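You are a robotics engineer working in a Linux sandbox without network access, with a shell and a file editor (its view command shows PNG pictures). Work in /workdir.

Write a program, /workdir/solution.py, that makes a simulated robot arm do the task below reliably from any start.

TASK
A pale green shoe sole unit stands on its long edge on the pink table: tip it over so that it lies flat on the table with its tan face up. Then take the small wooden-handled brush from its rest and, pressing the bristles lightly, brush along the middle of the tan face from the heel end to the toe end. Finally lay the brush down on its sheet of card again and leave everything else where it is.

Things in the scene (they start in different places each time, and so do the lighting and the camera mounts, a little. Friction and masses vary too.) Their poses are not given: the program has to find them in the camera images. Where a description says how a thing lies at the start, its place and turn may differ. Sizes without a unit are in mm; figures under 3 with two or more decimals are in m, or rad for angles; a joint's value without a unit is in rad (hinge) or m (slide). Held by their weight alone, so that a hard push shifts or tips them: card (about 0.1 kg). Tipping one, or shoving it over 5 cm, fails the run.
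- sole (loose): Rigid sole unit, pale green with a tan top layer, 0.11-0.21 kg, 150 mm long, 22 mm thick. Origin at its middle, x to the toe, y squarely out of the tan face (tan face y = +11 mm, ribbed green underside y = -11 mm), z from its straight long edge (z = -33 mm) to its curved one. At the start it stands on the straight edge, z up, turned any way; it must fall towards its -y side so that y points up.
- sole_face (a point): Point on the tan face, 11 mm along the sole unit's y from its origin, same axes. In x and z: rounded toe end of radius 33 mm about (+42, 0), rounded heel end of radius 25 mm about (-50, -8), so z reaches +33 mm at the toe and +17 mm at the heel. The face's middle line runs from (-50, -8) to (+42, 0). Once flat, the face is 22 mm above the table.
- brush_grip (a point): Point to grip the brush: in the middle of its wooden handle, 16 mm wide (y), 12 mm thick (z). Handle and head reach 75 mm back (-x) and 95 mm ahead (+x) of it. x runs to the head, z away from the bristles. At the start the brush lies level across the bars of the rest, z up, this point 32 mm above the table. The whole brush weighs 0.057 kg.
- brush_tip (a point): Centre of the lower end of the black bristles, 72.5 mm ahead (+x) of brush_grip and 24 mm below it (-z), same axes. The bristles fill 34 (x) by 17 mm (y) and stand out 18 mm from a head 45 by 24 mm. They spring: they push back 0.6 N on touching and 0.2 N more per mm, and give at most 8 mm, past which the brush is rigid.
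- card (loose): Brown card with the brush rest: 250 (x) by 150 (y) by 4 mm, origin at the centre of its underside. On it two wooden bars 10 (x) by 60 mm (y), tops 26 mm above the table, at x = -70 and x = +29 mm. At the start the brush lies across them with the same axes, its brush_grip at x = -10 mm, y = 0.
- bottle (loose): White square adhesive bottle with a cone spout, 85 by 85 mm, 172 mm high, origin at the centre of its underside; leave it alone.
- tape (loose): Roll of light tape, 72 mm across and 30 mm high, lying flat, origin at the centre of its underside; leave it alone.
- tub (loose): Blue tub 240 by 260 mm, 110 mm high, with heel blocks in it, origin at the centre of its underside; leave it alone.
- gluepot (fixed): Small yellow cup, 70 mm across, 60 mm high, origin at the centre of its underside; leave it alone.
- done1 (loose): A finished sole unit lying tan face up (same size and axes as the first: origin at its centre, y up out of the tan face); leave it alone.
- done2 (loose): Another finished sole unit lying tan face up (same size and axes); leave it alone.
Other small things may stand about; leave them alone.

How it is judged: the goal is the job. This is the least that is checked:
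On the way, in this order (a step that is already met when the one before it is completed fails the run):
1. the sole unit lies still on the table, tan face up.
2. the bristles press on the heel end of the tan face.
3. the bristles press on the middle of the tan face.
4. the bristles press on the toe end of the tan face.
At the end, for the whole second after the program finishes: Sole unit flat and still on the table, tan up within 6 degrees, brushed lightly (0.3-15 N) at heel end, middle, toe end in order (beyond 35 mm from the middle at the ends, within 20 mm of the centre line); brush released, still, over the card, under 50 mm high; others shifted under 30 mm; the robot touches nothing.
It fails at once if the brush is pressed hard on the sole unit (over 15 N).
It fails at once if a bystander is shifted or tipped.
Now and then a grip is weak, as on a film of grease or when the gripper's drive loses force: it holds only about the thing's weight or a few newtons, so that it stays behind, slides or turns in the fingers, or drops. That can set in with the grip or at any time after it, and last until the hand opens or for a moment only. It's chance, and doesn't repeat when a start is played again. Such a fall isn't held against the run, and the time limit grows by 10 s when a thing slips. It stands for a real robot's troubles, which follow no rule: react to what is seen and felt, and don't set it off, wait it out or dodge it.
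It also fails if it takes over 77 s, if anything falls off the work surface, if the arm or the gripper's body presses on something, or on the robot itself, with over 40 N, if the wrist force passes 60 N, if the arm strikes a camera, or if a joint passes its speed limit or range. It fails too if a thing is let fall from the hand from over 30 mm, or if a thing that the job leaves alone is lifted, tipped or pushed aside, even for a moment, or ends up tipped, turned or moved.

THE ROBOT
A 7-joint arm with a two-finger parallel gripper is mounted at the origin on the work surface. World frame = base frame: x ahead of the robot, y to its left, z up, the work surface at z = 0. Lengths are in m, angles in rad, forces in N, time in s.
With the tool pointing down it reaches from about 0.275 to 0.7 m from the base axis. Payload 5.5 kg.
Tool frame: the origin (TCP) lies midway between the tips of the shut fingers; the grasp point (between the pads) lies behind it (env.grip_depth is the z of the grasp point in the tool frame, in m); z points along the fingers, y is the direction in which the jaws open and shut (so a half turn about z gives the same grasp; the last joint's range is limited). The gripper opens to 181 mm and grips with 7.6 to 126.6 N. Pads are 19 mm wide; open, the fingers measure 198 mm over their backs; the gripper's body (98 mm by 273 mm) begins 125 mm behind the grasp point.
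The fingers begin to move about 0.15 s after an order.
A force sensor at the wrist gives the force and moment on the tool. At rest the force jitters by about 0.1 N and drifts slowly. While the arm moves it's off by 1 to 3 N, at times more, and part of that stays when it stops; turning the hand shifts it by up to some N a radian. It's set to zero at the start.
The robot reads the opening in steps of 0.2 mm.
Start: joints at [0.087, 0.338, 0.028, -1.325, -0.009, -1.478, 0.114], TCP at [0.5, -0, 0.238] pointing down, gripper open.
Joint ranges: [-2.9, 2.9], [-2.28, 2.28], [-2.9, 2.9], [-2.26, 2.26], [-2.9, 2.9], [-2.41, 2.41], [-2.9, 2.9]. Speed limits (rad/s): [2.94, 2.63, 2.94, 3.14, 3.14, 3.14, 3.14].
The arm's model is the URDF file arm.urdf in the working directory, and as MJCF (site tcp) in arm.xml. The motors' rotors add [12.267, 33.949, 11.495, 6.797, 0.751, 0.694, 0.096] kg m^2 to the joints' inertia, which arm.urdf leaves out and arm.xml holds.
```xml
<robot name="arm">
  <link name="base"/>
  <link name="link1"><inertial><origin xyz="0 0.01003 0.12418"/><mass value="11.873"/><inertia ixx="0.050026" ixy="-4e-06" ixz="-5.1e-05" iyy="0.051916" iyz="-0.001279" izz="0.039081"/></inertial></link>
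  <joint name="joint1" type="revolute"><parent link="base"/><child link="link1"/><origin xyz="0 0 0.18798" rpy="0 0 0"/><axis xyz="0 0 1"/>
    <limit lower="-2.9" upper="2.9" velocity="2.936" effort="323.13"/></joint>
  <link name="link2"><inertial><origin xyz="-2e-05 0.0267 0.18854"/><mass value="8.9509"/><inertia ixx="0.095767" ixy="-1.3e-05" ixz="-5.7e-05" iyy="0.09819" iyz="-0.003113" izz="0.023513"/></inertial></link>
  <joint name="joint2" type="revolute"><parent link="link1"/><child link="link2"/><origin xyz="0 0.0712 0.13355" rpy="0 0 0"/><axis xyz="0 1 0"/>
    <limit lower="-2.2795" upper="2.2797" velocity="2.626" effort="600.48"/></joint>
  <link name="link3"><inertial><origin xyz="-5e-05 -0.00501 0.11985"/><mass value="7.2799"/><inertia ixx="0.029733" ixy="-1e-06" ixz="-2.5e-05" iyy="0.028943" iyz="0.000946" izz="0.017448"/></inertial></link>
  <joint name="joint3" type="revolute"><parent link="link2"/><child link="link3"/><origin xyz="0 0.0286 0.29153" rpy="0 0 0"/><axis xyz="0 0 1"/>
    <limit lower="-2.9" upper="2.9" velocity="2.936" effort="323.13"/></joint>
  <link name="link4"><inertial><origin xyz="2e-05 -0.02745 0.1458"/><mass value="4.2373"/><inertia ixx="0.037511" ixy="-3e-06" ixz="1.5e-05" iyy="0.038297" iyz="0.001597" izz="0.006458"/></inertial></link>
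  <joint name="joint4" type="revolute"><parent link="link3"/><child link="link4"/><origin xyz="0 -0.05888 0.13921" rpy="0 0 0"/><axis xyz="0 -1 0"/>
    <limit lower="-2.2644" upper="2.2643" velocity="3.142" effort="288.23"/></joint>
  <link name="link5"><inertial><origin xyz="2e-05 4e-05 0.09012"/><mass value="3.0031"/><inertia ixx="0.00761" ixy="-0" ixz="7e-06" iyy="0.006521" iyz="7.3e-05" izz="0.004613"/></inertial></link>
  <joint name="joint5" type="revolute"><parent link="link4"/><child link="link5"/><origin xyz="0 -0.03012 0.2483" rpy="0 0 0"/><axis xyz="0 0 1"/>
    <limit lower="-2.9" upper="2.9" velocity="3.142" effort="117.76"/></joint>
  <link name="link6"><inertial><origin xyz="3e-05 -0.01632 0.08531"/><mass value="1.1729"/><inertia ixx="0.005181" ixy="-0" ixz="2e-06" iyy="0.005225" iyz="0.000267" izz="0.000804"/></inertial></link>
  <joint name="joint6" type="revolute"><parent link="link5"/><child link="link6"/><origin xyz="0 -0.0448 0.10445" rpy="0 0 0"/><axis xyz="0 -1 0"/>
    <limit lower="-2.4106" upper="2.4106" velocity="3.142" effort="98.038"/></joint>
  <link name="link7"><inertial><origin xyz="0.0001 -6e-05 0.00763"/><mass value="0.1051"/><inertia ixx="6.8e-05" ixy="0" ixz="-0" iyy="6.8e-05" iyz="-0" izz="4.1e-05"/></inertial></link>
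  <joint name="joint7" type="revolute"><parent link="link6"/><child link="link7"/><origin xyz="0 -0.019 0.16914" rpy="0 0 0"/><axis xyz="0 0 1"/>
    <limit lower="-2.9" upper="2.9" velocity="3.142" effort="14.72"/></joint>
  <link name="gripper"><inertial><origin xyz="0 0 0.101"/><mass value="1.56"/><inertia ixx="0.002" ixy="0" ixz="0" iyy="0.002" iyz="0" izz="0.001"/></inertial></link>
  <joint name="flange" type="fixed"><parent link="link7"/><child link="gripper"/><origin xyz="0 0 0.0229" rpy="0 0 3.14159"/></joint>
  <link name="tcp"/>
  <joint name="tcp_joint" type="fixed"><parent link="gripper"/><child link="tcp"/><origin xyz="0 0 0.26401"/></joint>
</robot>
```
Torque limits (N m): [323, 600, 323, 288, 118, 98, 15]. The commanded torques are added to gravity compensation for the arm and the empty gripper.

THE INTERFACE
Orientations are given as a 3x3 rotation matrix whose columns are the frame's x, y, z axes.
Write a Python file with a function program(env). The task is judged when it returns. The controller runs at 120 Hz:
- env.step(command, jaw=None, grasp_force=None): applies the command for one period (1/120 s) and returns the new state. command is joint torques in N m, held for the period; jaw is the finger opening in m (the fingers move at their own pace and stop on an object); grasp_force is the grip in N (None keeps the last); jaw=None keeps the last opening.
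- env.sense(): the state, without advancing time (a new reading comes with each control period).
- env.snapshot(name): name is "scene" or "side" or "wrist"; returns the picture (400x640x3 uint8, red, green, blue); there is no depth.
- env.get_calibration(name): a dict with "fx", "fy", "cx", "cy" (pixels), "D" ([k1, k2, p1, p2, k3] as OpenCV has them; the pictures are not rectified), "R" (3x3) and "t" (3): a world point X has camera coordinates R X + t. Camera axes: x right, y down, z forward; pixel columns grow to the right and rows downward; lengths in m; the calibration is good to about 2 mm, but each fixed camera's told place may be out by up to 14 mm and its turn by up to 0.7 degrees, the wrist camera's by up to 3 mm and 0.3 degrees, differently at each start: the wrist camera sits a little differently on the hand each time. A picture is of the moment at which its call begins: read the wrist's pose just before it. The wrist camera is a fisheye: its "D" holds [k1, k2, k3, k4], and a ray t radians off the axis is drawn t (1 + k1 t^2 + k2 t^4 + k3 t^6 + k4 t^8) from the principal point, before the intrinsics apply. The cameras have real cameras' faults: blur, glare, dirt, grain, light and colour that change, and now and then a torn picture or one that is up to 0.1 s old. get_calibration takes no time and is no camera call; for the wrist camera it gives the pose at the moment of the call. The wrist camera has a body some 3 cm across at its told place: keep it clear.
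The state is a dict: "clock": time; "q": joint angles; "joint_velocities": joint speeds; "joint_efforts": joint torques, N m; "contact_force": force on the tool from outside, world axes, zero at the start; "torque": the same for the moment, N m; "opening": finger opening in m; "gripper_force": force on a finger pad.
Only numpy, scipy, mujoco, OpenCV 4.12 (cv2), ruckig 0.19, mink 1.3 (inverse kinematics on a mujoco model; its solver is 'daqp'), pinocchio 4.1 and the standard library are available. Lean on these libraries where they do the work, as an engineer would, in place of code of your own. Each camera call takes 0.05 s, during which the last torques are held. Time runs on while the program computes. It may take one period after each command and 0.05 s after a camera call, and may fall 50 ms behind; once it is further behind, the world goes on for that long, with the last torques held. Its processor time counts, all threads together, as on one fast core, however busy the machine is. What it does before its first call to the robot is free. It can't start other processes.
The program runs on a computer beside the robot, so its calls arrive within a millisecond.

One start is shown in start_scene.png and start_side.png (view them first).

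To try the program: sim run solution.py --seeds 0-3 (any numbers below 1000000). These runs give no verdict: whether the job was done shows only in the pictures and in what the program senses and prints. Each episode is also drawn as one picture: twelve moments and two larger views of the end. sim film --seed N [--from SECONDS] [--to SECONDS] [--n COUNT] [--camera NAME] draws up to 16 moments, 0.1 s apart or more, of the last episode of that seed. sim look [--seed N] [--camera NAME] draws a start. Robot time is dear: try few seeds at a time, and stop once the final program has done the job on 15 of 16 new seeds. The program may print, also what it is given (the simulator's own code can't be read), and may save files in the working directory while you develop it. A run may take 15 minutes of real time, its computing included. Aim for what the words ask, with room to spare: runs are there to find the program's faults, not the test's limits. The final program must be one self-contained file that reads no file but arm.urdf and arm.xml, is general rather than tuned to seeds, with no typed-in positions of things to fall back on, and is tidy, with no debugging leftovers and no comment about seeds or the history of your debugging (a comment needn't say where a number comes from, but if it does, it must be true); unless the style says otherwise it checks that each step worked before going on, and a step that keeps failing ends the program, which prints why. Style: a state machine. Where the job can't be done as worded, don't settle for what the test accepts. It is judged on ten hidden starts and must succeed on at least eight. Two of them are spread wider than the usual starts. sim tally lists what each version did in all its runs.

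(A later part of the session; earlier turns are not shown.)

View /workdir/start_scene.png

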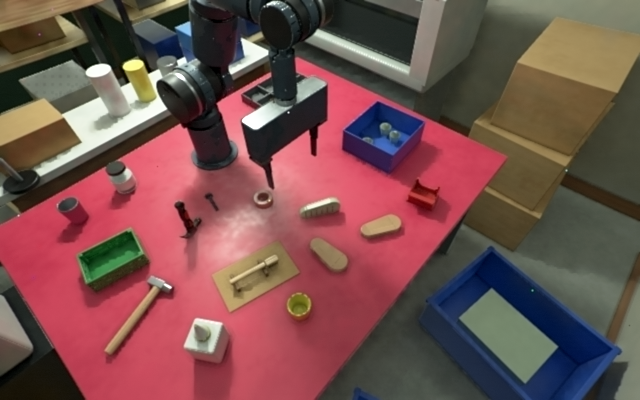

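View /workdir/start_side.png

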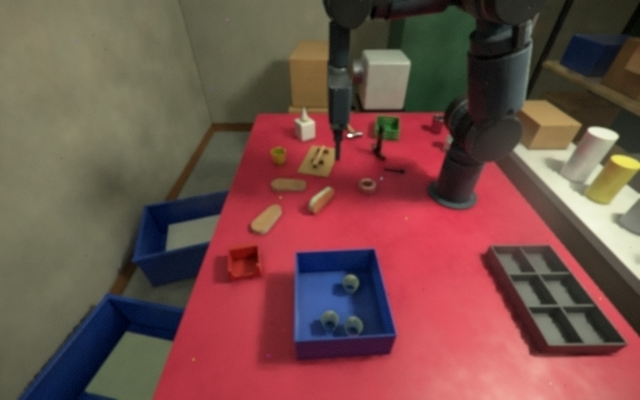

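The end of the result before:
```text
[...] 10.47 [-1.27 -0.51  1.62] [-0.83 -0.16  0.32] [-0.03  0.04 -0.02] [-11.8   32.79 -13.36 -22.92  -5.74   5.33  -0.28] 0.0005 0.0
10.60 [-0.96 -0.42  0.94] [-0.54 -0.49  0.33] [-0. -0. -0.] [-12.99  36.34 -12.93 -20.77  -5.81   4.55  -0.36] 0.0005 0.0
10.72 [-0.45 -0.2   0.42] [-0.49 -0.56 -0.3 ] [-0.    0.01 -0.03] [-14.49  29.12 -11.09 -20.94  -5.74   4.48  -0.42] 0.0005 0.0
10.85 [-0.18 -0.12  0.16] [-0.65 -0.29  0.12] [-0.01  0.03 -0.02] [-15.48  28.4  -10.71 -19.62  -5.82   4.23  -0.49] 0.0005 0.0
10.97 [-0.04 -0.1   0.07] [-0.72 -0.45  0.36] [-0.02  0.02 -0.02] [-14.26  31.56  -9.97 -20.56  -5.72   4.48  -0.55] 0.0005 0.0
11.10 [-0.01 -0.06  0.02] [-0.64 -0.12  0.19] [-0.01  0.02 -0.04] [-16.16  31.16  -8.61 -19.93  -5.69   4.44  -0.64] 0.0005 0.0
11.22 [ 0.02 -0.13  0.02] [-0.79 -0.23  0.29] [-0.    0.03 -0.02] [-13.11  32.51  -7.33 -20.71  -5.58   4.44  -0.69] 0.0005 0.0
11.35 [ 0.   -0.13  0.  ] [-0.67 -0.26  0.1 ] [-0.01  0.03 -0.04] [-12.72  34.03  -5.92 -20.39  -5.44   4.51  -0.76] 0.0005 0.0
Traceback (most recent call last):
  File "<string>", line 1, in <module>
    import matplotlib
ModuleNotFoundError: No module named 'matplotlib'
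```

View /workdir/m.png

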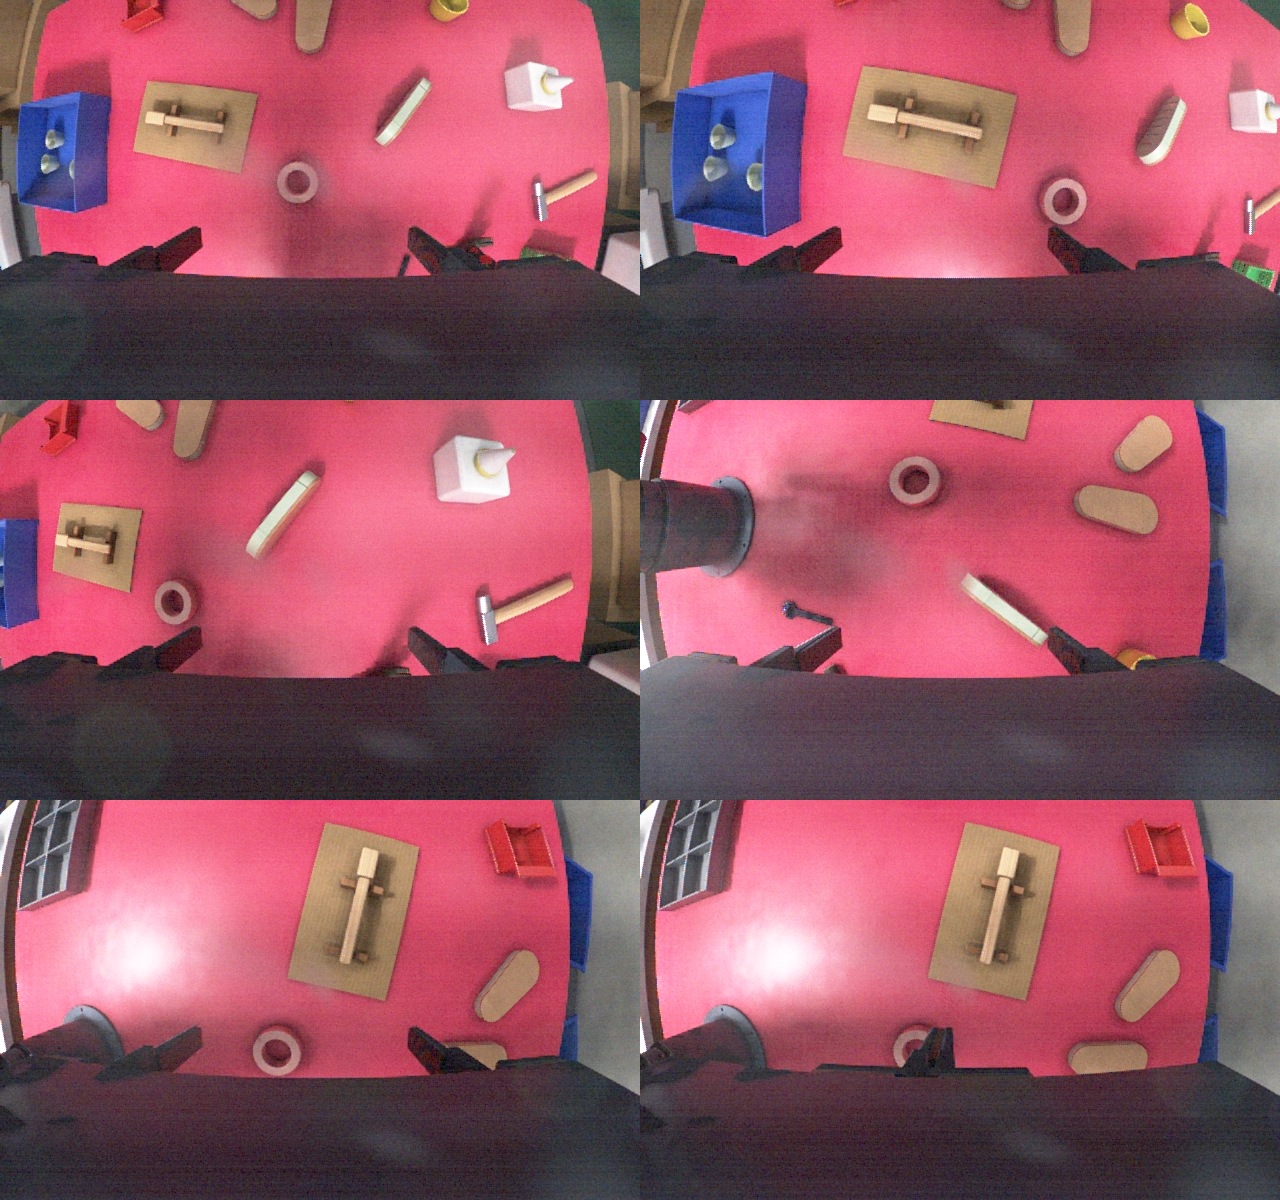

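```bash
cd /workdir; mkdir -p looks; for s in $(seq 20 59); do for c in wrist scene; do f=$(sim look --seed $s --camera $c | awk '{print $2}'); mv $f looks/${c}_$s.png; done; done
python3 -c "
import cv2,numpy as np
im=[cv2.imread(f'looks/wrist_{i}.png')[:290] for i in range(20,60)]
im=[cv2.resize(x,None,fx=.62,fy=.62,interpolation=cv2.INTER_AREA) for x in im]
cv2.imwrite('m.png',np.vstack([np.hstack(im[i:i+4]) for i in range(0,40,4)]))
import pickle,glob
s,l=pickle.load(open(glob.glob('data/p*')[0],'rb'));c=s[0]['cal']
K=np.array([[c['fx'],0,c['cx']],[0,c['fy'],c['cy']],[0,0,1]])
X,Y=np.meshgrid(np.arange(.15,.85,.004),np.arange(.65,-.6,-.004))
u=cv2.projectPoints(np.c_[X.ravel(),Y.ravel(),0*X.ravel()+.01],cv2.Rodrigues(c['R'])[0],c['t'],K,c['D'])[0].reshape(*X.shape,2).astype('f')
im=[cv2.remap(cv2.imread(f'looks/scene_{i}.png'),u,None,1) for i in range(20,60)]
cv2.imwrite('m2.png',np.vstack([np.hstack(im[i:i+10]) for i in range(0,40,10)]))
"
```

View /workdir/m.png

View /workdir/m2.png

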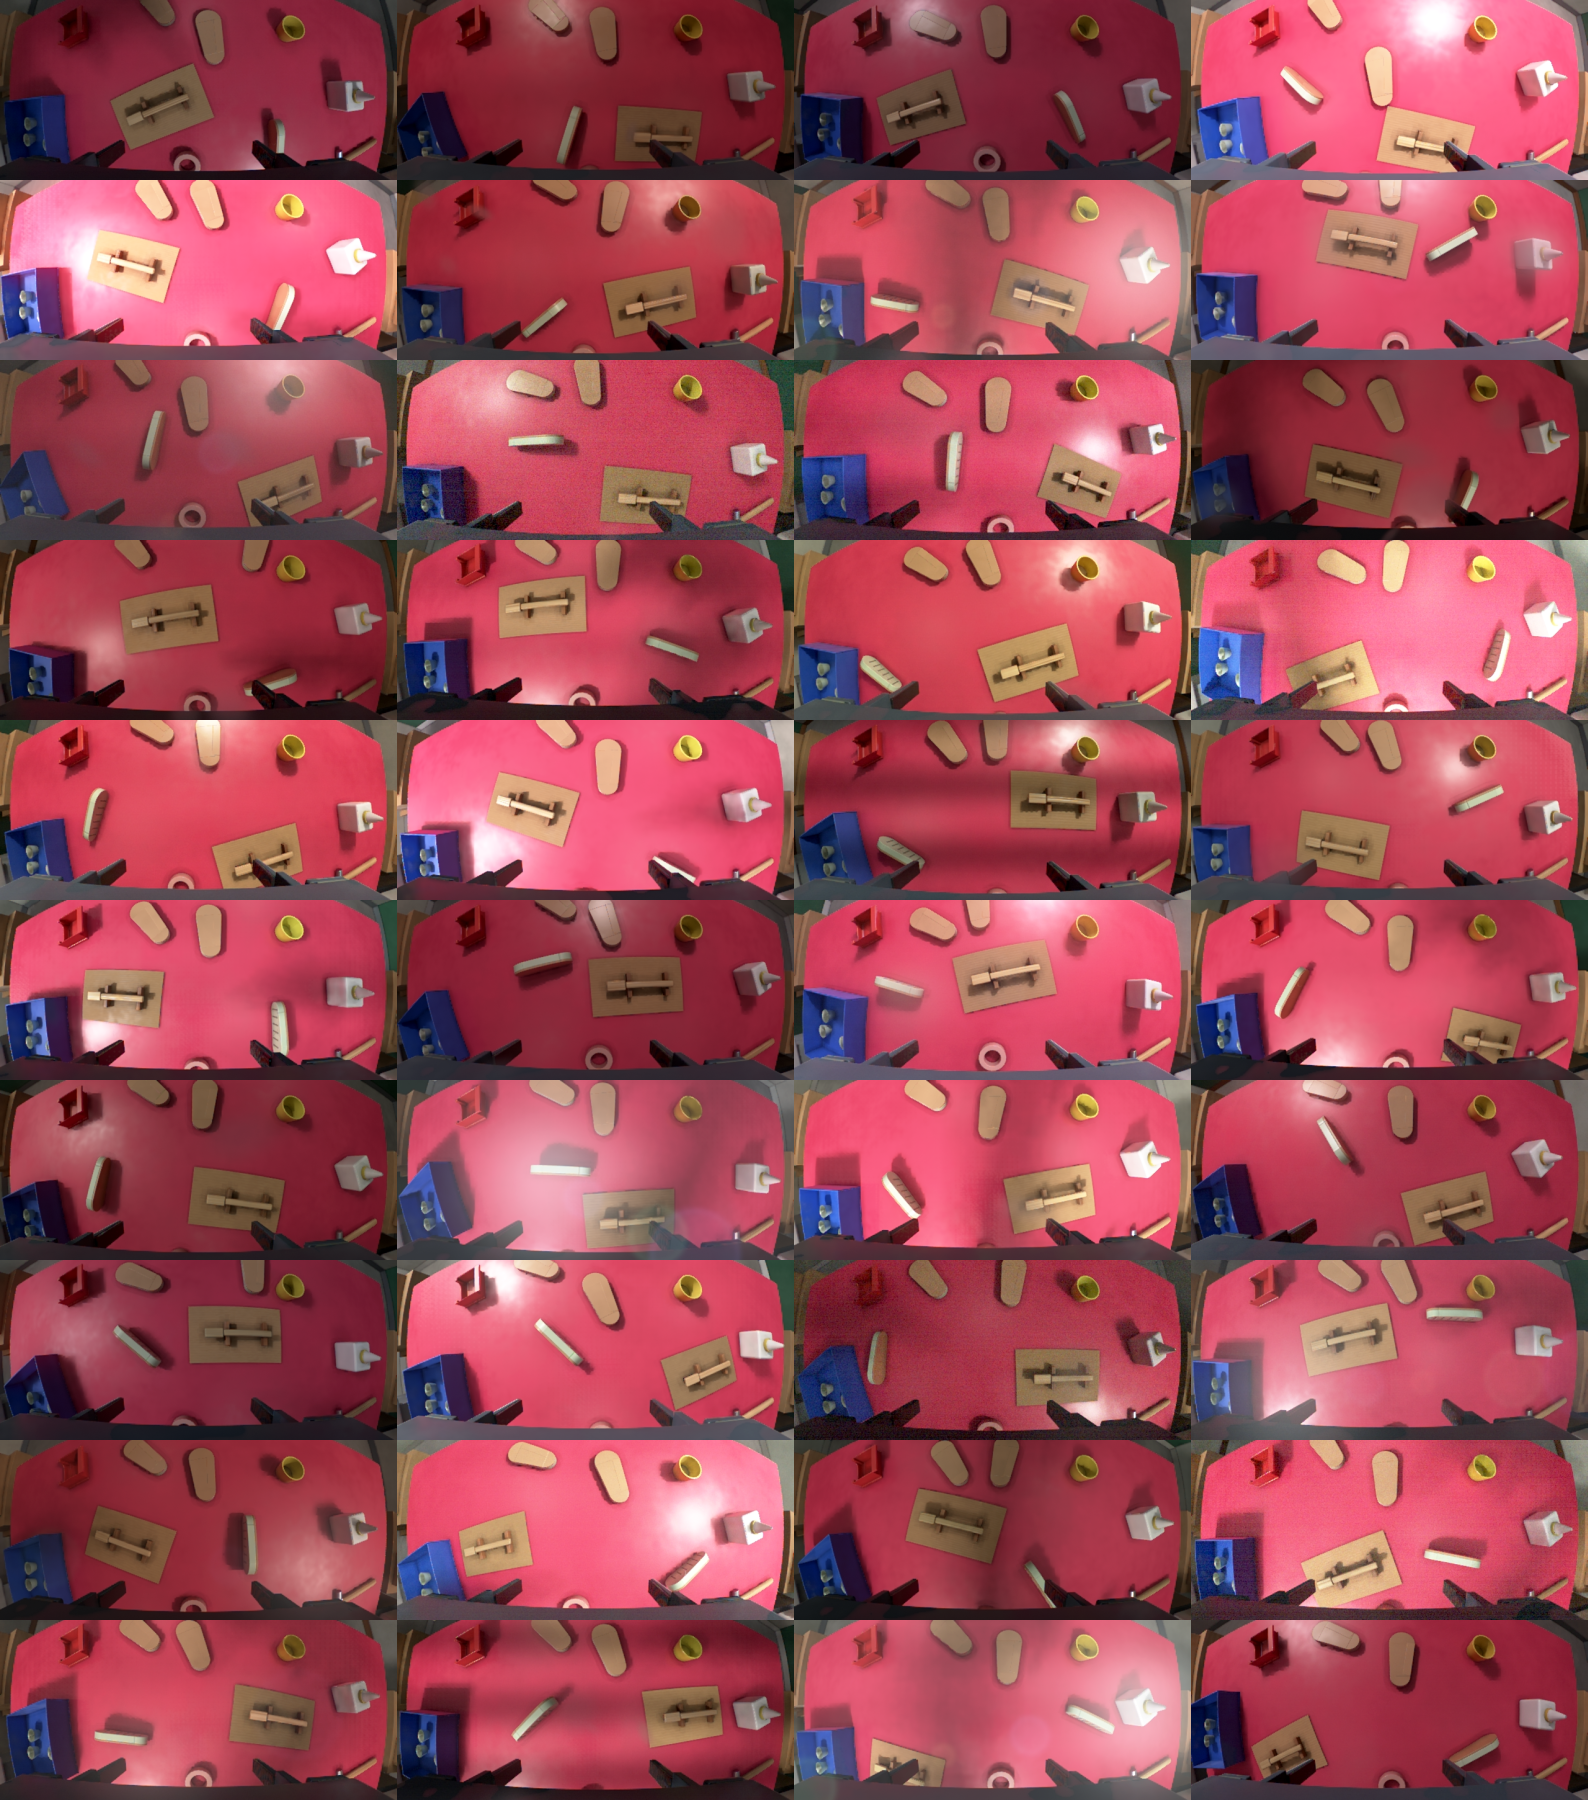

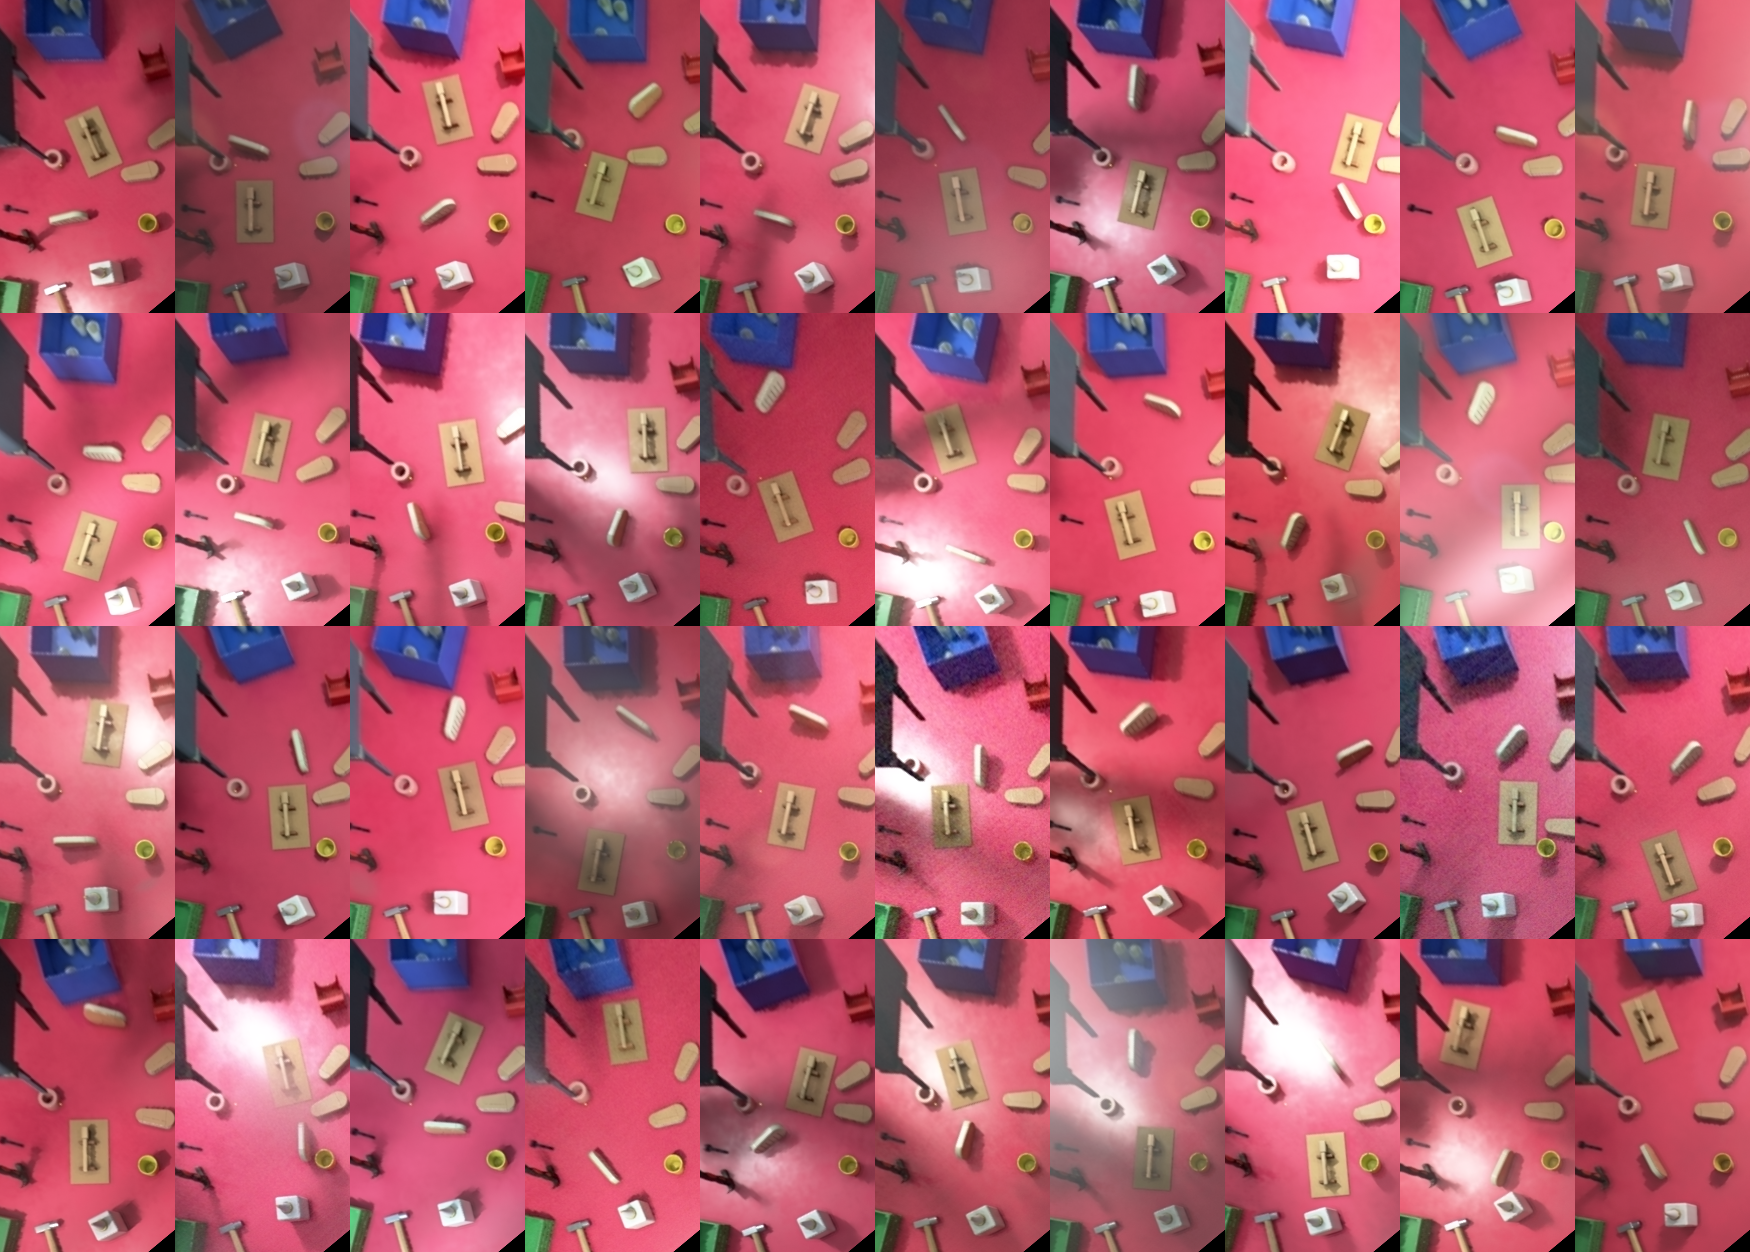

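```bash
cd /workdir; cat > f.py <<'E'
import cv2,numpy as np
rows=[]
for i in (20,24,26,29,35,41,45,50,55,58):
    im=cv2.imread(f'looks/wrist_{i}.png')[:280]
    b,g,r=cv2.split(cv2.GaussianBlur(im.astype('f'),(0,0),1.0)+6)
    red=np.log(r/g); yel=np.log(g/b)
    v=lambda x:cv2.cvtColor(np.clip(x*255,0,255).astype('u1'),cv2.COLOR_GRAY2BGR)
    rows.append(cv2.resize(np.hstack([im,v(1-(red+.1)/1.3),v(.5+yel)]),None,fx=.75,fy=.75,interpolation=cv2.INTER_AREA))
cv2.imwrite('m.png',np.vstack(rows))
E
python3 f.py
```

View /workdir/m.png

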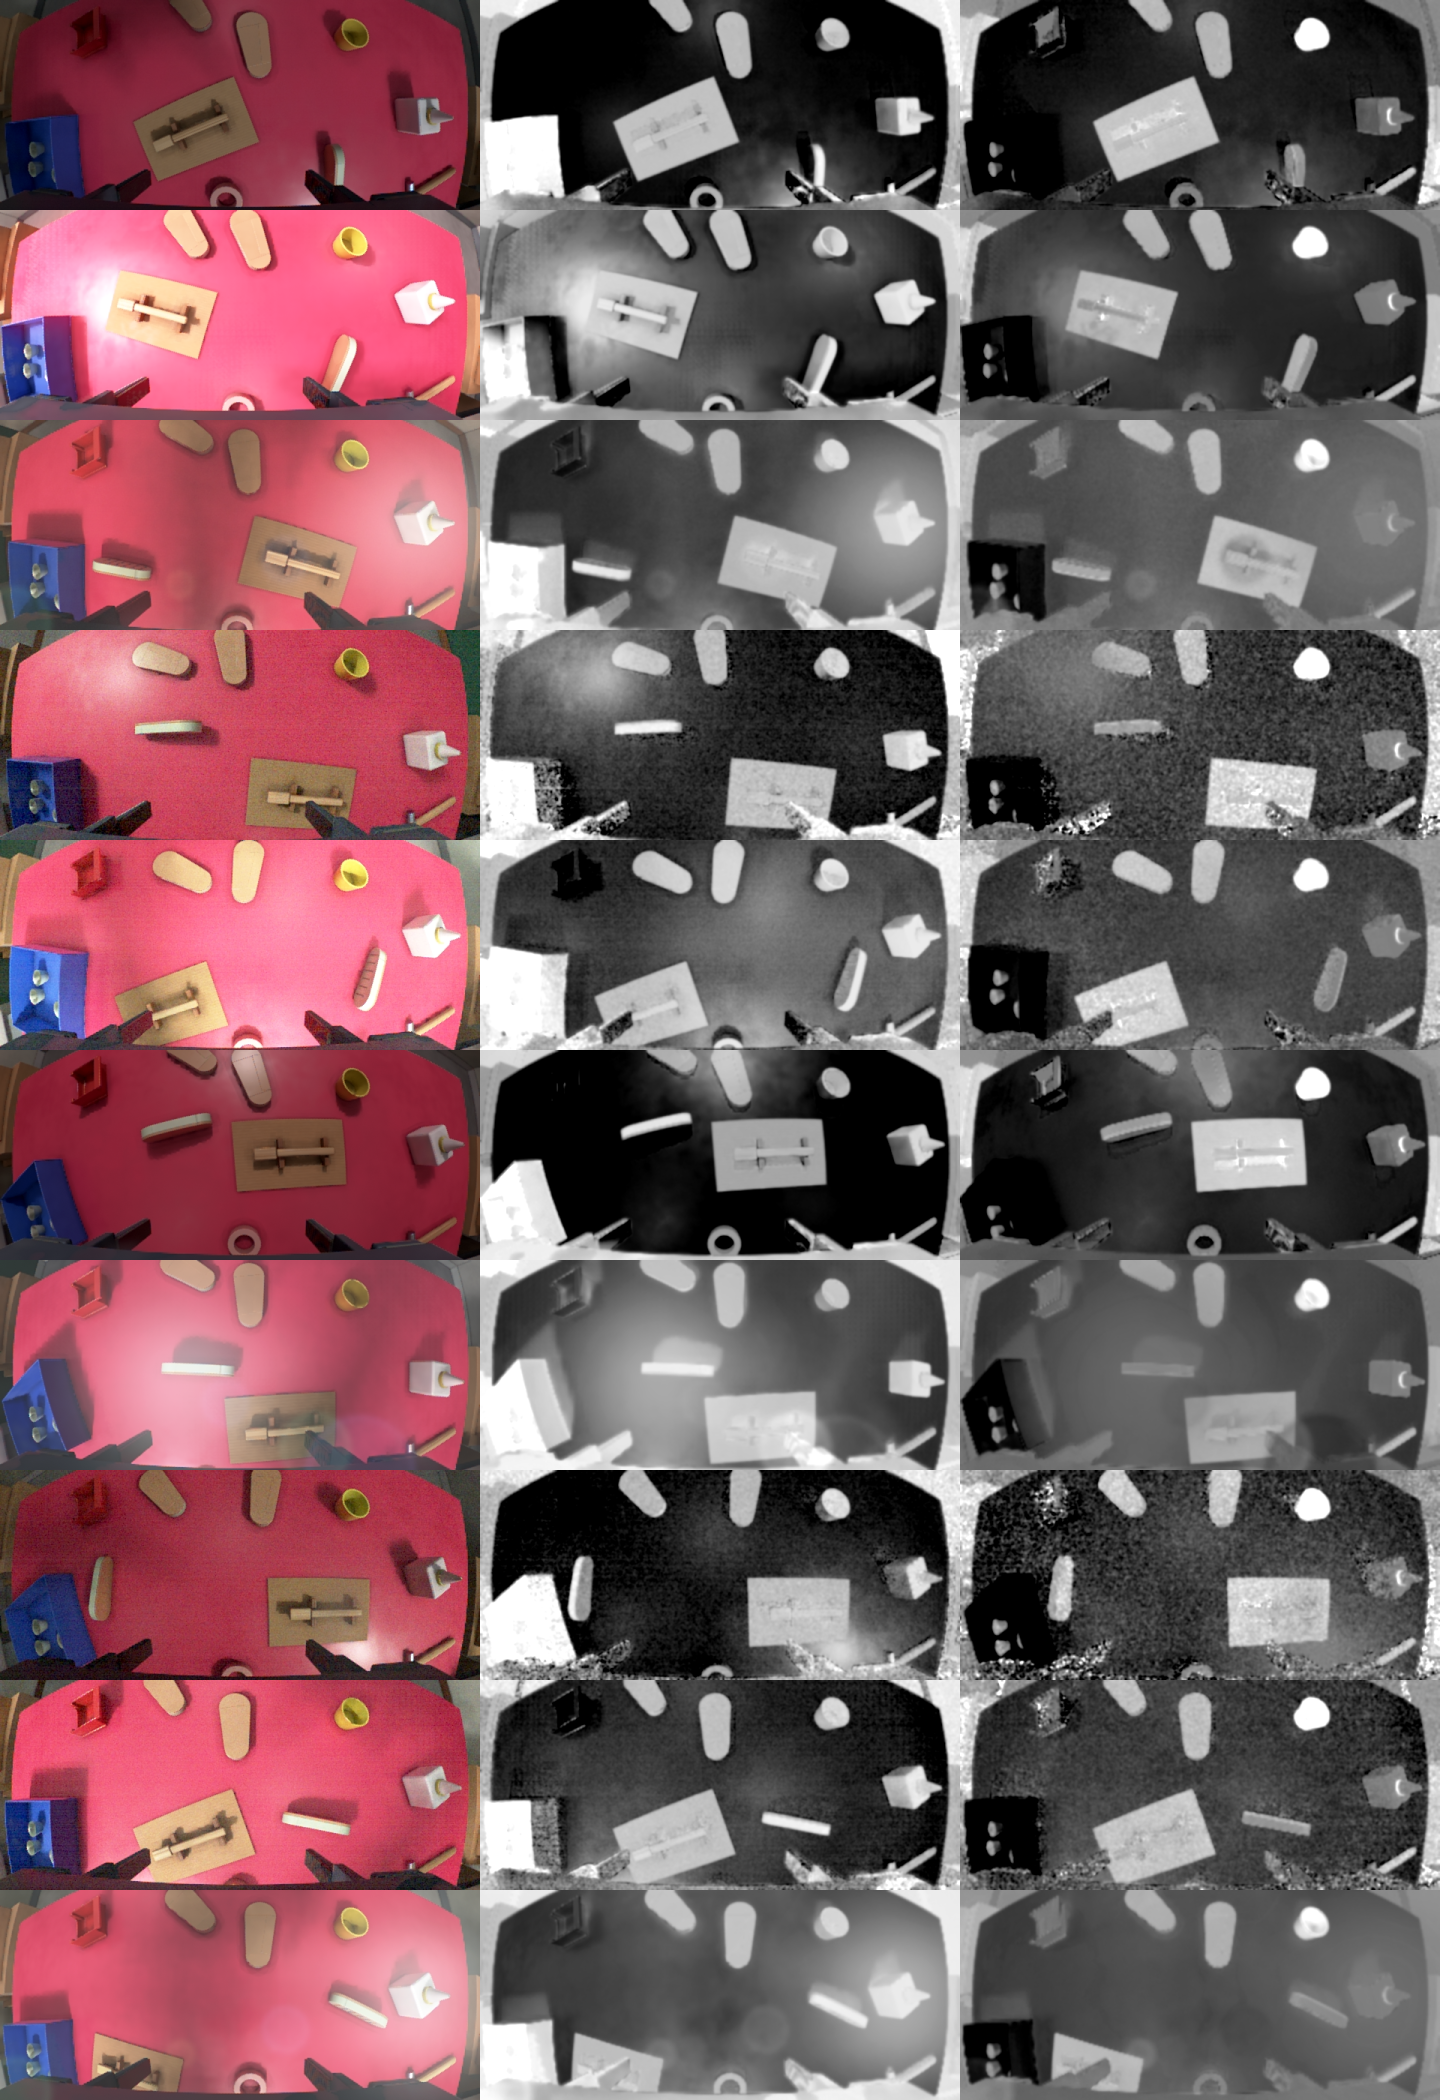

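```bash
cd /workdir; cat > f.py <<'E'
import pickle,glob,numpy as np,mujoco
np.set_printoptions(precision=2,suppress=True,linewidth=200)
s,l=pickle.load(open(glob.glob('data/p*')[0],'rb'))
m=mujoco.MjModel.from_xml_path('arm.xml');d=mujoco.MjData(m)
g=lambda k:np.array([x[k] for x in l])
t,q,v,tau=g('clock'),g('q'),g('joint_velocities'),g('tau')
print('vel noise',v[-30:].std(0)*1e3,'q',q[1000:1010].std(0)*1e6)
for lag in (0,1,2):
  F=[];V=[]
  for i in range(30,len(l)-1):
    if t[i]-t[i-4]>.035: continue
    d.qpos[:]=q[i];d.qvel[:]=0;mujoco.mj_forward(m,d);G=d.qfrc_bias.copy();d.qvel[:]=v[i];mujoco.mj_forward(m,d)
    o=np.zeros(7);mujoco.mj_mulM(m,d,o,(v[i]-v[i-1])*120)
    F.append(tau[i-lag]-o-d.qfrc_bias+G);V.append(v[i])
  F=np.array(F);V=np.array(V)
  for j in range(7):
    k=abs(V[:,j])>.008
    A=np.c_[np.sign(V[k,j]),V[k,j],np.ones(k.sum())];x=np.linalg.lstsq(A,F[k,j],rcond=None)[0];print(lag,j,k.sum(),x,(A@x-F[k,j]).std().round(2))
for x in s: 
  if x['name']=='wrist': print(x['t'],x['tcp'][0])
E
python3 f.py
```

```text
vel noise [1.35 0.91 0.94 0.79 0.75 0.83 0.99] q [17.7  18.58 21.6  17.91 15.92 12.26 14.76]
0 0 661 [13.97 13.32 -0.01] 2.29
0 1 681 [30.99 33.83 -0.02] 6.18
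0 2 21 [  10.07 -288.08   10.07] 1.89
0 3 650 [20.68 11.21 -0.02] 1.33
0 4 47 [ 6.13  0.64 -0.  ] 0.16
0 5 561 [ 4.45  2.09 -0.  ] 0.16
0 6 634 [ 0.88  0.38 -0.  ] 0.02
1 0 661 [13.17 15.25  0.32] 3.22
1 1 681 [30.22 42.12  0.15] 8.54
1 2 21 [  10.4  -322.07   10.4 ] 2.77
1 3 650 [20.53 13.4   0.01] 1.94
1 4 47 [ 6.02 11.79 -0.02] 0.29
1 5 561 [ 4.45  2.25 -0.01] 0.23
1 6 634 [0.87 0.4  0.  ] 0.03
2 0 661 [12.3  17.29  0.7 ] 3.41
2 1 681 [29.34 50.85  0.29] 8.97
2 2 21 [  10.6  -347.32   10.6 ] 3.11
2 3 650 [20.25 16.16  0.06] 2.32
2 4 47 [ 5.86 26.49 -0.02] 0.35
2 5 561 [ 4.45  2.45 -0.02] 0.27
2 6 634 [0.86 0.42 0.01] 0.04
0.1 [0.5  0.   0.24]
1.3833 [ 0.38 -0.    0.3 ]
2.8583 [0.4  0.2  0.22]
4.7917 [ 0.4  -0.2   0.22]
6.7 [ 0.45 -0.15  0.2 ]
8.2583 [0.45 0.1  0.2 ]
10.1 [0.45 0.1  0.2 ]
```

```bash
cd /workdir; cat > solution.py <<'E'
"""Tip a sole unit onto its back, brush its tan face from heel to toe, put the brush back.

Layers: Arm (torque control), View / Shape / fit (poses from wrist pictures),
FloorMap (free table space) and Job (the state machine). Units: m, rad, N, s.
Poses are 4x4 matrices in the world frame.
"""
import warnings

import cv2
import mink
import mujoco
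import numpy as np
from ruckig import InputParameter, Ruckig, Trajectory
from scipy.spatial.transform import Rotation

DT = 1 / 120
MM = 1e-3


class StepFailed(Exception):
    """A step cannot be completed; the text says why."""


# ---------------------------------------------------------------- geometry

def pose(x=0.0, y=0.0, z=0.0, yaw=0.0, pitch=0.0, roll=0.0):
    T = np.eye(4)
    T[:3, :3] = Rotation.from_euler("ZYX", [yaw, pitch, roll]).as_matrix()
    T[:3, 3] = x, y, z
    return T


def apply(T, points):
    return np.asarray(points) @ T[:3, :3].T + T[:3, 3]


def heading(T):
    return np.arctan2(T[1, 0], T[0, 0])


def wrap(angle):
    return (angle + np.pi) % (2 * np.pi) - np.pi


def hand(x, y, z, yaw):
    """Tool pose pointing down; the camera is on the side that yaw points to."""
    return pose(x, y, z, yaw, roll=np.pi)


def at_height(T, z):
    T = T.copy()
    T[2, 3] = z
    return T


def patch(x0, x1, y0, y1, z=0.0, step=6 * MM):
    """Points that cover a rectangle."""
    xs, ys = (np.linspace(a, b, int((b - a) / step) + 2) for a, b in ((x0, x1), (y0, y1)))
    return np.array([(x, y, z) for x in xs for y in ys])


def mean_seen(values, axis=None):
    """Mean of the values that are not NaN (NaN stands for 'not seen')."""
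    with warnings.catch_warnings():
        warnings.simplefilter("ignore", RuntimeWarning)
        return np.nanmean(values, axis=axis)


# ---------------------------------------------------------------- arm

class Arm:
    """Computed-torque control along straight tool paths."""

    KP, KD, KI = 1600.0, 70.0, 9000.0
    COULOMB = np.array([12.0, 27.0, 12.0, 18.0, 5.2, 3.9, 0.75])
    VISCOUS = np.array([11.0, 28.0, 10.0, 10.0, 1.8, 1.8, 0.3])
    TORQUE_LIMIT = np.array([323, 600, 323, 288, 118, 98, 15])
    TURN_RADIUS = 0.22   # path length that one radian of turning counts as
    TRAVEL_Z = 0.19      # fingertips clear the tallest thing on the table
    MAX_YAW = 2.7        # of the hand, relative to the arm's plane
    BUMP = 14.0          # force that stops any move

    def __init__(self, env):
        self.env = env
        self.model = mujoco.MjModel.from_xml_path("arm.xml")
        self.data = mujoco.MjData(self.model)
        self.reach_task = mink.FrameTask("tcp", "site", 1.0, 0.3, lm_damping=1e-3)
        self.elbow_task = mink.PostureTask(self.model, cost=0.01 * np.eye(7)[2])
        self.limits = [mink.ConfigurationLimit(self.model, min_distance_from_limits=0.04),
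                       mink.VelocityLimit(self.model, {f"joint{i}": 2.0 for i in range(1, 8)})]
        self.reference = mink.Configuration(self.model)
        self.state = env.sense()
        self.reference.update(self.state["q"])
        self.elbow_task.set_target(self.state["q"])
        self.velocity = np.zeros(7)
        self.integral = np.zeros(7)
        self.force = np.zeros(3)
        self.target = self.tcp()
        self.jaw, self.grip_force = self.state["opening"], 20.0

    def tcp(self):
        """Measured tool pose."""
        self.data.qpos[:] = self.state["q"]
        mujoco.mj_kinematics(self.model, self.data)
        T = np.eye(4)
        T[:3, :3], T[:3, 3] = self.data.site_xmat[0].reshape(3, 3), self.data.site_xpos[0]
        return T

    def tick(self, target=None):
        """One control period towards the given tool pose, or holding still."""
        velocity = np.zeros(7)
        if target is not None:
            self.target = target
            self.reach_task.set_target(mink.SE3.from_matrix(target))
            velocity = mink.solve_ik(self.reference, [self.reach_task, self.elbow_task], DT,
                                     "daqp", damping=1e-6, limits=self.limits)
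        state = self.env.sense()
        error = self.reference.q - state["q"]
        self.integral = np.clip(self.integral + error * DT, -1e-3, 1e-3)
        wanted = (np.clip((velocity - self.velocity) / DT, -12, 12) + self.KP * error
                  + self.KD * (self.velocity - state["joint_velocities"]) + self.KI * self.integral)
        data = self.data
        data.qpos[:], data.qvel[:], data.qacc[:] = state["q"], 0, 0
        mujoco.mj_inverse(self.model, data)
        gravity = data.qfrc_inverse.copy()
        data.qvel[:], data.qacc[:] = state["joint_velocities"], wanted
        mujoco.mj_inverse(self.model, data)
        torque = (data.qfrc_inverse - gravity
                  + self.COULOMB * np.tanh(velocity / 0.004) + self.VISCOUS * velocity)
        self.velocity = velocity
        self.reference.integrate_inplace(velocity, DT)
        self.command(np.clip(torque, -self.TORQUE_LIMIT, self.TORQUE_LIMIT))

    def command(self, torque):
        self.state = self.env.step(torque, jaw=self.jaw, grasp_force=self.grip_force)
        self.force += 0.15 * (self.state["contact_force"] - self.force)

    def hold(self, seconds):
        """Keep still; returns the mean wrist force over the second half of the time."""
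        forces = []
        for _ in range(round(seconds / DT)):
            self.tick()
            forces.append(self.state["contact_force"])
        return np.mean(forces[len(forces) // 2:], axis=0)

    def park(self):
        """Settle and leave the joints to their friction, so that computing can take its time."""
        self.hold(0.2)
        self.integral[:] = 0
        self.command(np.zeros(7))

    def set_jaw(self, opening, force=None):
        """Move the fingers and wait until they stop; returns the opening."""
        self.jaw, self.grip_force = opening, force or self.grip_force
        self.hold(0.2)
        for _ in range(20):
            before = self.state["opening"]
            self.hold(0.08)
            if abs(self.state["opening"] - before) < 0.5 * MM:
                break
        return self.state["opening"]

    @classmethod
    def twist(cls, T):
        """Yaw of a tool pose relative to the arm's plane: what the last joint has to supply."""
        return wrap(heading(T) - np.arctan2(T[1, 3], T[0, 3]))

    @classmethod
    def path(cls, start, goal):
        """Straight path as (length, share -> pose); turns the way the last joint allows."""
        bearing = np.arctan2(goal[1, 3], goal[0, 3]) - np.arctan2(start[1, 3], start[0, 3])
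        turn = cls.twist(goal) - cls.twist(start) + bearing
        tilt = Rotation.from_matrix((start.T @ pose(yaw=-turn) @ goal)[:3, :3] if False else
                                    start[:3, :3].T @ pose(yaw=-turn)[:3, :3] @ goal[:3, :3]).as_rotvec()
        shift = goal[:3, 3] - start[:3, 3]

        def at(share):
            T = np.eye(4)
            T[:3, :3] = (cv2.Rodrigues(np.array([0, 0, share * turn]))[0] @ start[:3, :3]
                         @ cv2.Rodrigues(share * tilt)[0])
            T[:3, 3] = start[:3, 3] + share * shift
            return T

        angle = abs(turn) + np.linalg.norm(tilt)
        return max(np.linalg.norm(shift), cls.TURN_RADIUS * angle, 1e-5), at

    def move(self, goal, speed=0.35, accel=1.0, until=None):
        """Move in a line. Returns False if until() or a bump stopped the move early."""
        length, at = self.path(self.target, goal)
        plan = InputParameter(1)
        plan.target_position = [length]
        plan.max_velocity, plan.max_acceleration, plan.max_jerk = [speed], [accel], [7 * accel]
        profile = Trajectory(1)
        Ruckig(1).calculate(plan, profile)
        start_force = self.force.copy()
        for step in range(1, int(profile.duration / DT) + 2):
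            (done,), (rate,), _ = profile.at_time(min(step * DT, profile.duration))
            self.tick(at(done / length))
            if np.linalg.norm(self.force - start_force) > self.BUMP or (until and until()):
                for braking in np.arange(rate - 2.5 * DT, 0, -2.5 * DT):
                    done = min(done + braking * DT, length)
                    self.tick(at(done / length))
                return False
        return True

    @classmethod
    def above(cls, T):
        """The pose over T at travel height, or as high as the arm reaches there."""
        radius_squared = T[0, 3] ** 2 + T[1, 3] ** 2
        ceiling = np.sqrt(max(0.765 ** 2 - radius_squared, 0.0)) - 0.134
        return hand(T[0, 3], T[1, 3], np.clip(ceiling, 0.08, cls.TRAVEL_Z), heading(T))

    def rise(self):
        if self.target[2, 3] < self.above(self.target)[2, 3] - MM:
            self.move(self.above(self.target), 0.3)

    def travel(self, goal):
        """Go over the top of everything to a raised pose."""
        self.rise()
        if not self.move(goal):
            raise StepFailed("the arm bumped into something while travelling")


# ---------------------------------------------------------------- seeing

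class View:
    """A wrist picture as log-colour channels, sampled at world points (NaN where hidden).

    green  log(G/R): low on the pink table, highest on the pale green rubber.
    yellow log(G/B): low on the table, high on card, wood and tan.
    light  log brightness.      wood  light + green: wood against card and table alike.
    """

    def __init__(self, picture, calibration, tcp):
        self.picture, self.calibration, self.tcp = picture, calibration, tcp
        self.centre = -calibration["R"].T @ calibration["t"]
        r, g, b = cv2.split(np.log(cv2.GaussianBlur(picture.astype(np.float32), (0, 0), 0.8) + 6))
        light = (r + 2 * g + b) / 4
        self.channels = {"green": g - r, "yellow": g - b, "light": light, "wood": light + g - r}
        left, top = self.project(apply(tcp, [0.014, -0.055, 0.0])).astype(int)
        right = int(self.project(apply(tcp, [0.014, 0.055, -0.05]))[0])
        body = int(self.project(apply(tcp, [0.049, 0.0, -0.1365]))[1]) - 25
        for channel in self.channels.values():
            channel[body:] = np.nan
            channel[top:, left - 20:right + 20] = np.nan

    @classmethod
    def take(cls, arm):
        arm.park()
        calibration = arm.env.get_calibration("wrist")
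        frames = [arm.env.snapshot("wrist") for _ in range(2)]
        return cls(np.mean(frames, axis=0, dtype=np.float32), calibration, arm.tcp())

    def project(self, points):
        c = self.calibration
        p = np.asarray(points) @ c["R"].T + c["t"]
        radius = np.hypot(p[..., 0], p[..., 1]) + 1e-9
        angle = np.minimum(np.arctan2(radius, p[..., 2]), 1.5)
        scale = angle * np.polyval([*c["D"][::-1], 1.0], angle ** 2) / radius
        return p[..., :2] * scale[..., None] * (c["fx"], c["fy"]) + (c["cx"], c["cy"])

    def sample(self, channel, points):
        pixels = np.atleast_2d(self.project(points)).astype(np.float32)
        values = cv2.remap(self.channels[channel], pixels.reshape(-1, *pixels.shape[-2:]), None,
                           cv2.INTER_LINEAR, borderValue=np.nan)
        return values.reshape(np.shape(points)[:-1])


class Outline:
    """Edge samples of a model: points, the outward direction at each, and the channel
    that is higher inside the edge than outside it by at least `contrast`."""

    def __init__(self, points, outward, channel, contrast):
        self.points, self.outward, self.channel, self.contrast = points, outward, channel, contrast

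    @classmethod
    def of_polygon(cls, corners, channel, contrast, step=5 * MM):
        """Outline of a flat face; the corners run anticlockwise seen from outside."""
        corners = np.asarray(corners, float)
        following = np.roll(corners, -1, axis=0)
        normal = np.cross(corners, following).sum(axis=0)
        ends = np.r_[0, np.cumsum(np.linalg.norm(following - corners, axis=1))]
        along = np.arange(step / 2, ends[-1], step)
        side = np.searchsorted(ends, along) - 1
        tangent = (following - corners)[side] / np.diff(ends)[side, None]
        return cls(corners[side] + tangent * (along - ends[side])[:, None],
                   np.cross(tangent, normal / np.linalg.norm(normal)), channel, contrast)

    @classmethod
    def of_silhouette(cls, vertices, eye, channel, contrast):
        """Outline of a convex body as seen from the point eye."""
        axis = -eye / np.linalg.norm(eye)
        across = np.cross(axis, np.eye(3)[np.argmin(abs(axis))])
        basis = np.array([across, np.cross(axis, across)]) / np.linalg.norm(across)
        rays = vertices - eye
        flat = (rays @ basis.T / (rays @ axis)[:, None]).astype(np.float32)
        rim = vertices[cv2.convexHull(flat, returnPoints=False)[:, 0]]
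        outline = cls.of_polygon(rim, channel, contrast)
        outward = np.cross(np.gradient(outline.points, axis=0), outline.points - eye)
        outline.outward = outward / np.linalg.norm(outward, axis=1, keepdims=True)
        return outline


def box_corners(x0, x1, y0, y1, z0, z1):
    return MM * np.array([(x, y, z) for x in (x0, x1) for y in (y0, y1) for z in (z0, z1)], float)


def sole_rim():
    """The sole unit's rim in its (x, z) plane, anticlockwise."""
    angles = np.radians(np.arange(0, 360, 10))
    circle = np.c_[np.cos(angles), np.sin(angles)]
    rim = np.r_[(42, 0) + 33 * circle, (-50, -8) + 25 * circle]
    return MM * cv2.convexHull(rim.astype(np.float32))[:, 0].astype(float)


RIM = sole_rim()
SOLE_BODY = np.array([(x, y, z) for y in (-11 * MM, 11 * MM) for x, z in RIM])
SOLE_FACE = SOLE_BODY[len(RIM):][::-1]
SOLE_TOP = 22 * MM
STANDING = pose(z=33 * MM)
FLAT = pose(z=11 * MM, roll=np.pi / 2)
CARD_BODY = box_corners(-125, 125, -75, 75, 0, 4)
CARD_TOP = MM * np.array([(-125, -75, 4), (125, -75, 4), (125, 75, 4), (-125, 75, 4)])
BRUSH_ON_CARD = pose(x=-10 * MM, z=32 * MM)
BRUSH_TOP = MM * np.array([(-75, -8, 6), (50, -8, 6), (50, -12, 6), (95, -12, 6),
                           (95, 12, 6), (50, 12, 6), (50, 8, 6), (-75, 8, 6)])
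BRUSH_TIP = MM * np.array([72.5, 0, -24])


def band_points(xs, y):
    """Points on the standing sole unit's upper edge."""
    upper = RIM[RIM[:, 1] > -8.1 * MM]
    upper = upper[(upper[:, 1] > -MM) | (upper[:, 0] < 0)]
    upper = upper[np.argsort(upper[:, 0])]
    return np.c_[xs, np.full(len(xs), y), np.interp(xs, *upper.T)]


def standing_outlines(eye):
    xs = np.arange(-60, 61, 5) * MM
    band = Outline(np.r_[band_points(xs, 10.5 * MM), band_points(xs, -11 * MM)],
                   np.repeat([(0, 1.0, 0), (0, -1.0, 0)], len(xs), axis=0), "green", 0.2)
    return [band, Outline.of_silhouette(SOLE_BODY, eye, "yellow", 0.1)]


def flat_outlines(eye):
    return [Outline.of_polygon(SOLE_FACE, "green", 0.15),
            Outline.of_silhouette(SOLE_BODY, eye, "yellow", 0.1)]


def card_outlines(eye):
    return [Outline.of_polygon(CARD_TOP, "yellow", 0.15, 10 * MM)]


def brush_outlines(eye):
    return [Outline.of_polygon(BRUSH_TOP, "wood", 0.2, 3 * MM)]


ON_TABLE = (0, 1, 5)   # free axes of a fit, out of x, y, z and the turns about them


def fit(outlines_from, views, T, free=ON_TABLE, reaches=(10, 7, 5, 3, 2)):
    """Pull a model's edges onto the pictures' edges. Returns (quality 0..1, pose).

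    Each round looks for the strongest step within reach (mm) across every edge sample
    and solves for the motion that best explains the offsets.
    """
    free, quality = list(free), 0.0
    pairs = [(view, outline) for view in views
             for outline in outlines_from(apply(np.linalg.inv(T), view.centre))]
    for reach in reaches:
        rows, offsets, weights = [], [], []
        scan = np.arange(-reach - 2, reach + 3) * MM
        for view, outline in pairs:
            points, outward = apply(T, outline.points), outline.outward @ T[:3, :3].T
            profile = view.sample(outline.channel, points[:, None] + scan[:, None] * outward[:, None])
            seen = np.isfinite(profile).all(axis=1)
            points, outward, profile = points[seen], outward[seen], profile[seen]
            step = (profile[:, :-4] + profile[:, 1:-3] - profile[:, 3:-1] - profile[:, 4:]) / 2
            peak = np.maximum(step.max(axis=1), 1e-6)
            vote = np.maximum(step / peak[:, None], 1e-3) ** 8
            offsets.append(vote @ scan[2:-2] / vote.sum(axis=1))
            weights.append(np.minimum(peak / outline.contrast, 1.0))
            # Motion along the line of sight does not move an edge in the picture.
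            ray = points - view.centre
            normal = np.cross(ray, np.cross(outward, ray) if False else np.cross(outward, ray))
            rows.append(np.c_[outward, np.cross(points - T[:3, 3], outward)])
        rows, offsets, weights = (np.concatenate(part) for part in (rows, offsets, weights))
        if len(rows) < 20:
            return 0.0, T
        motion = np.zeros(6)
        for _ in range(3):
            robust = weights / (1 + ((offsets - rows @ motion) / (0.4 * reach * MM)) ** 2)
            A = rows[:, free] * robust[:, None]
            damping = np.diag(np.array([0.1, 0.1, 0.1, 1e-3, 1e-3, 1e-3])[free])
            motion[free] = np.linalg.solve(A.T @ rows[:, free] + damping, A.T @ offsets)
        quality = np.mean(weights / (1 + ((offsets - rows @ motion) / (1.5 * MM)) ** 4))
        T = T.copy()
        T[:3, :3] = cv2.Rodrigues(motion[3:])[0] @ T[:3, :3]
        T[:3, 3] += motion[:3]
    return quality, T
E
```

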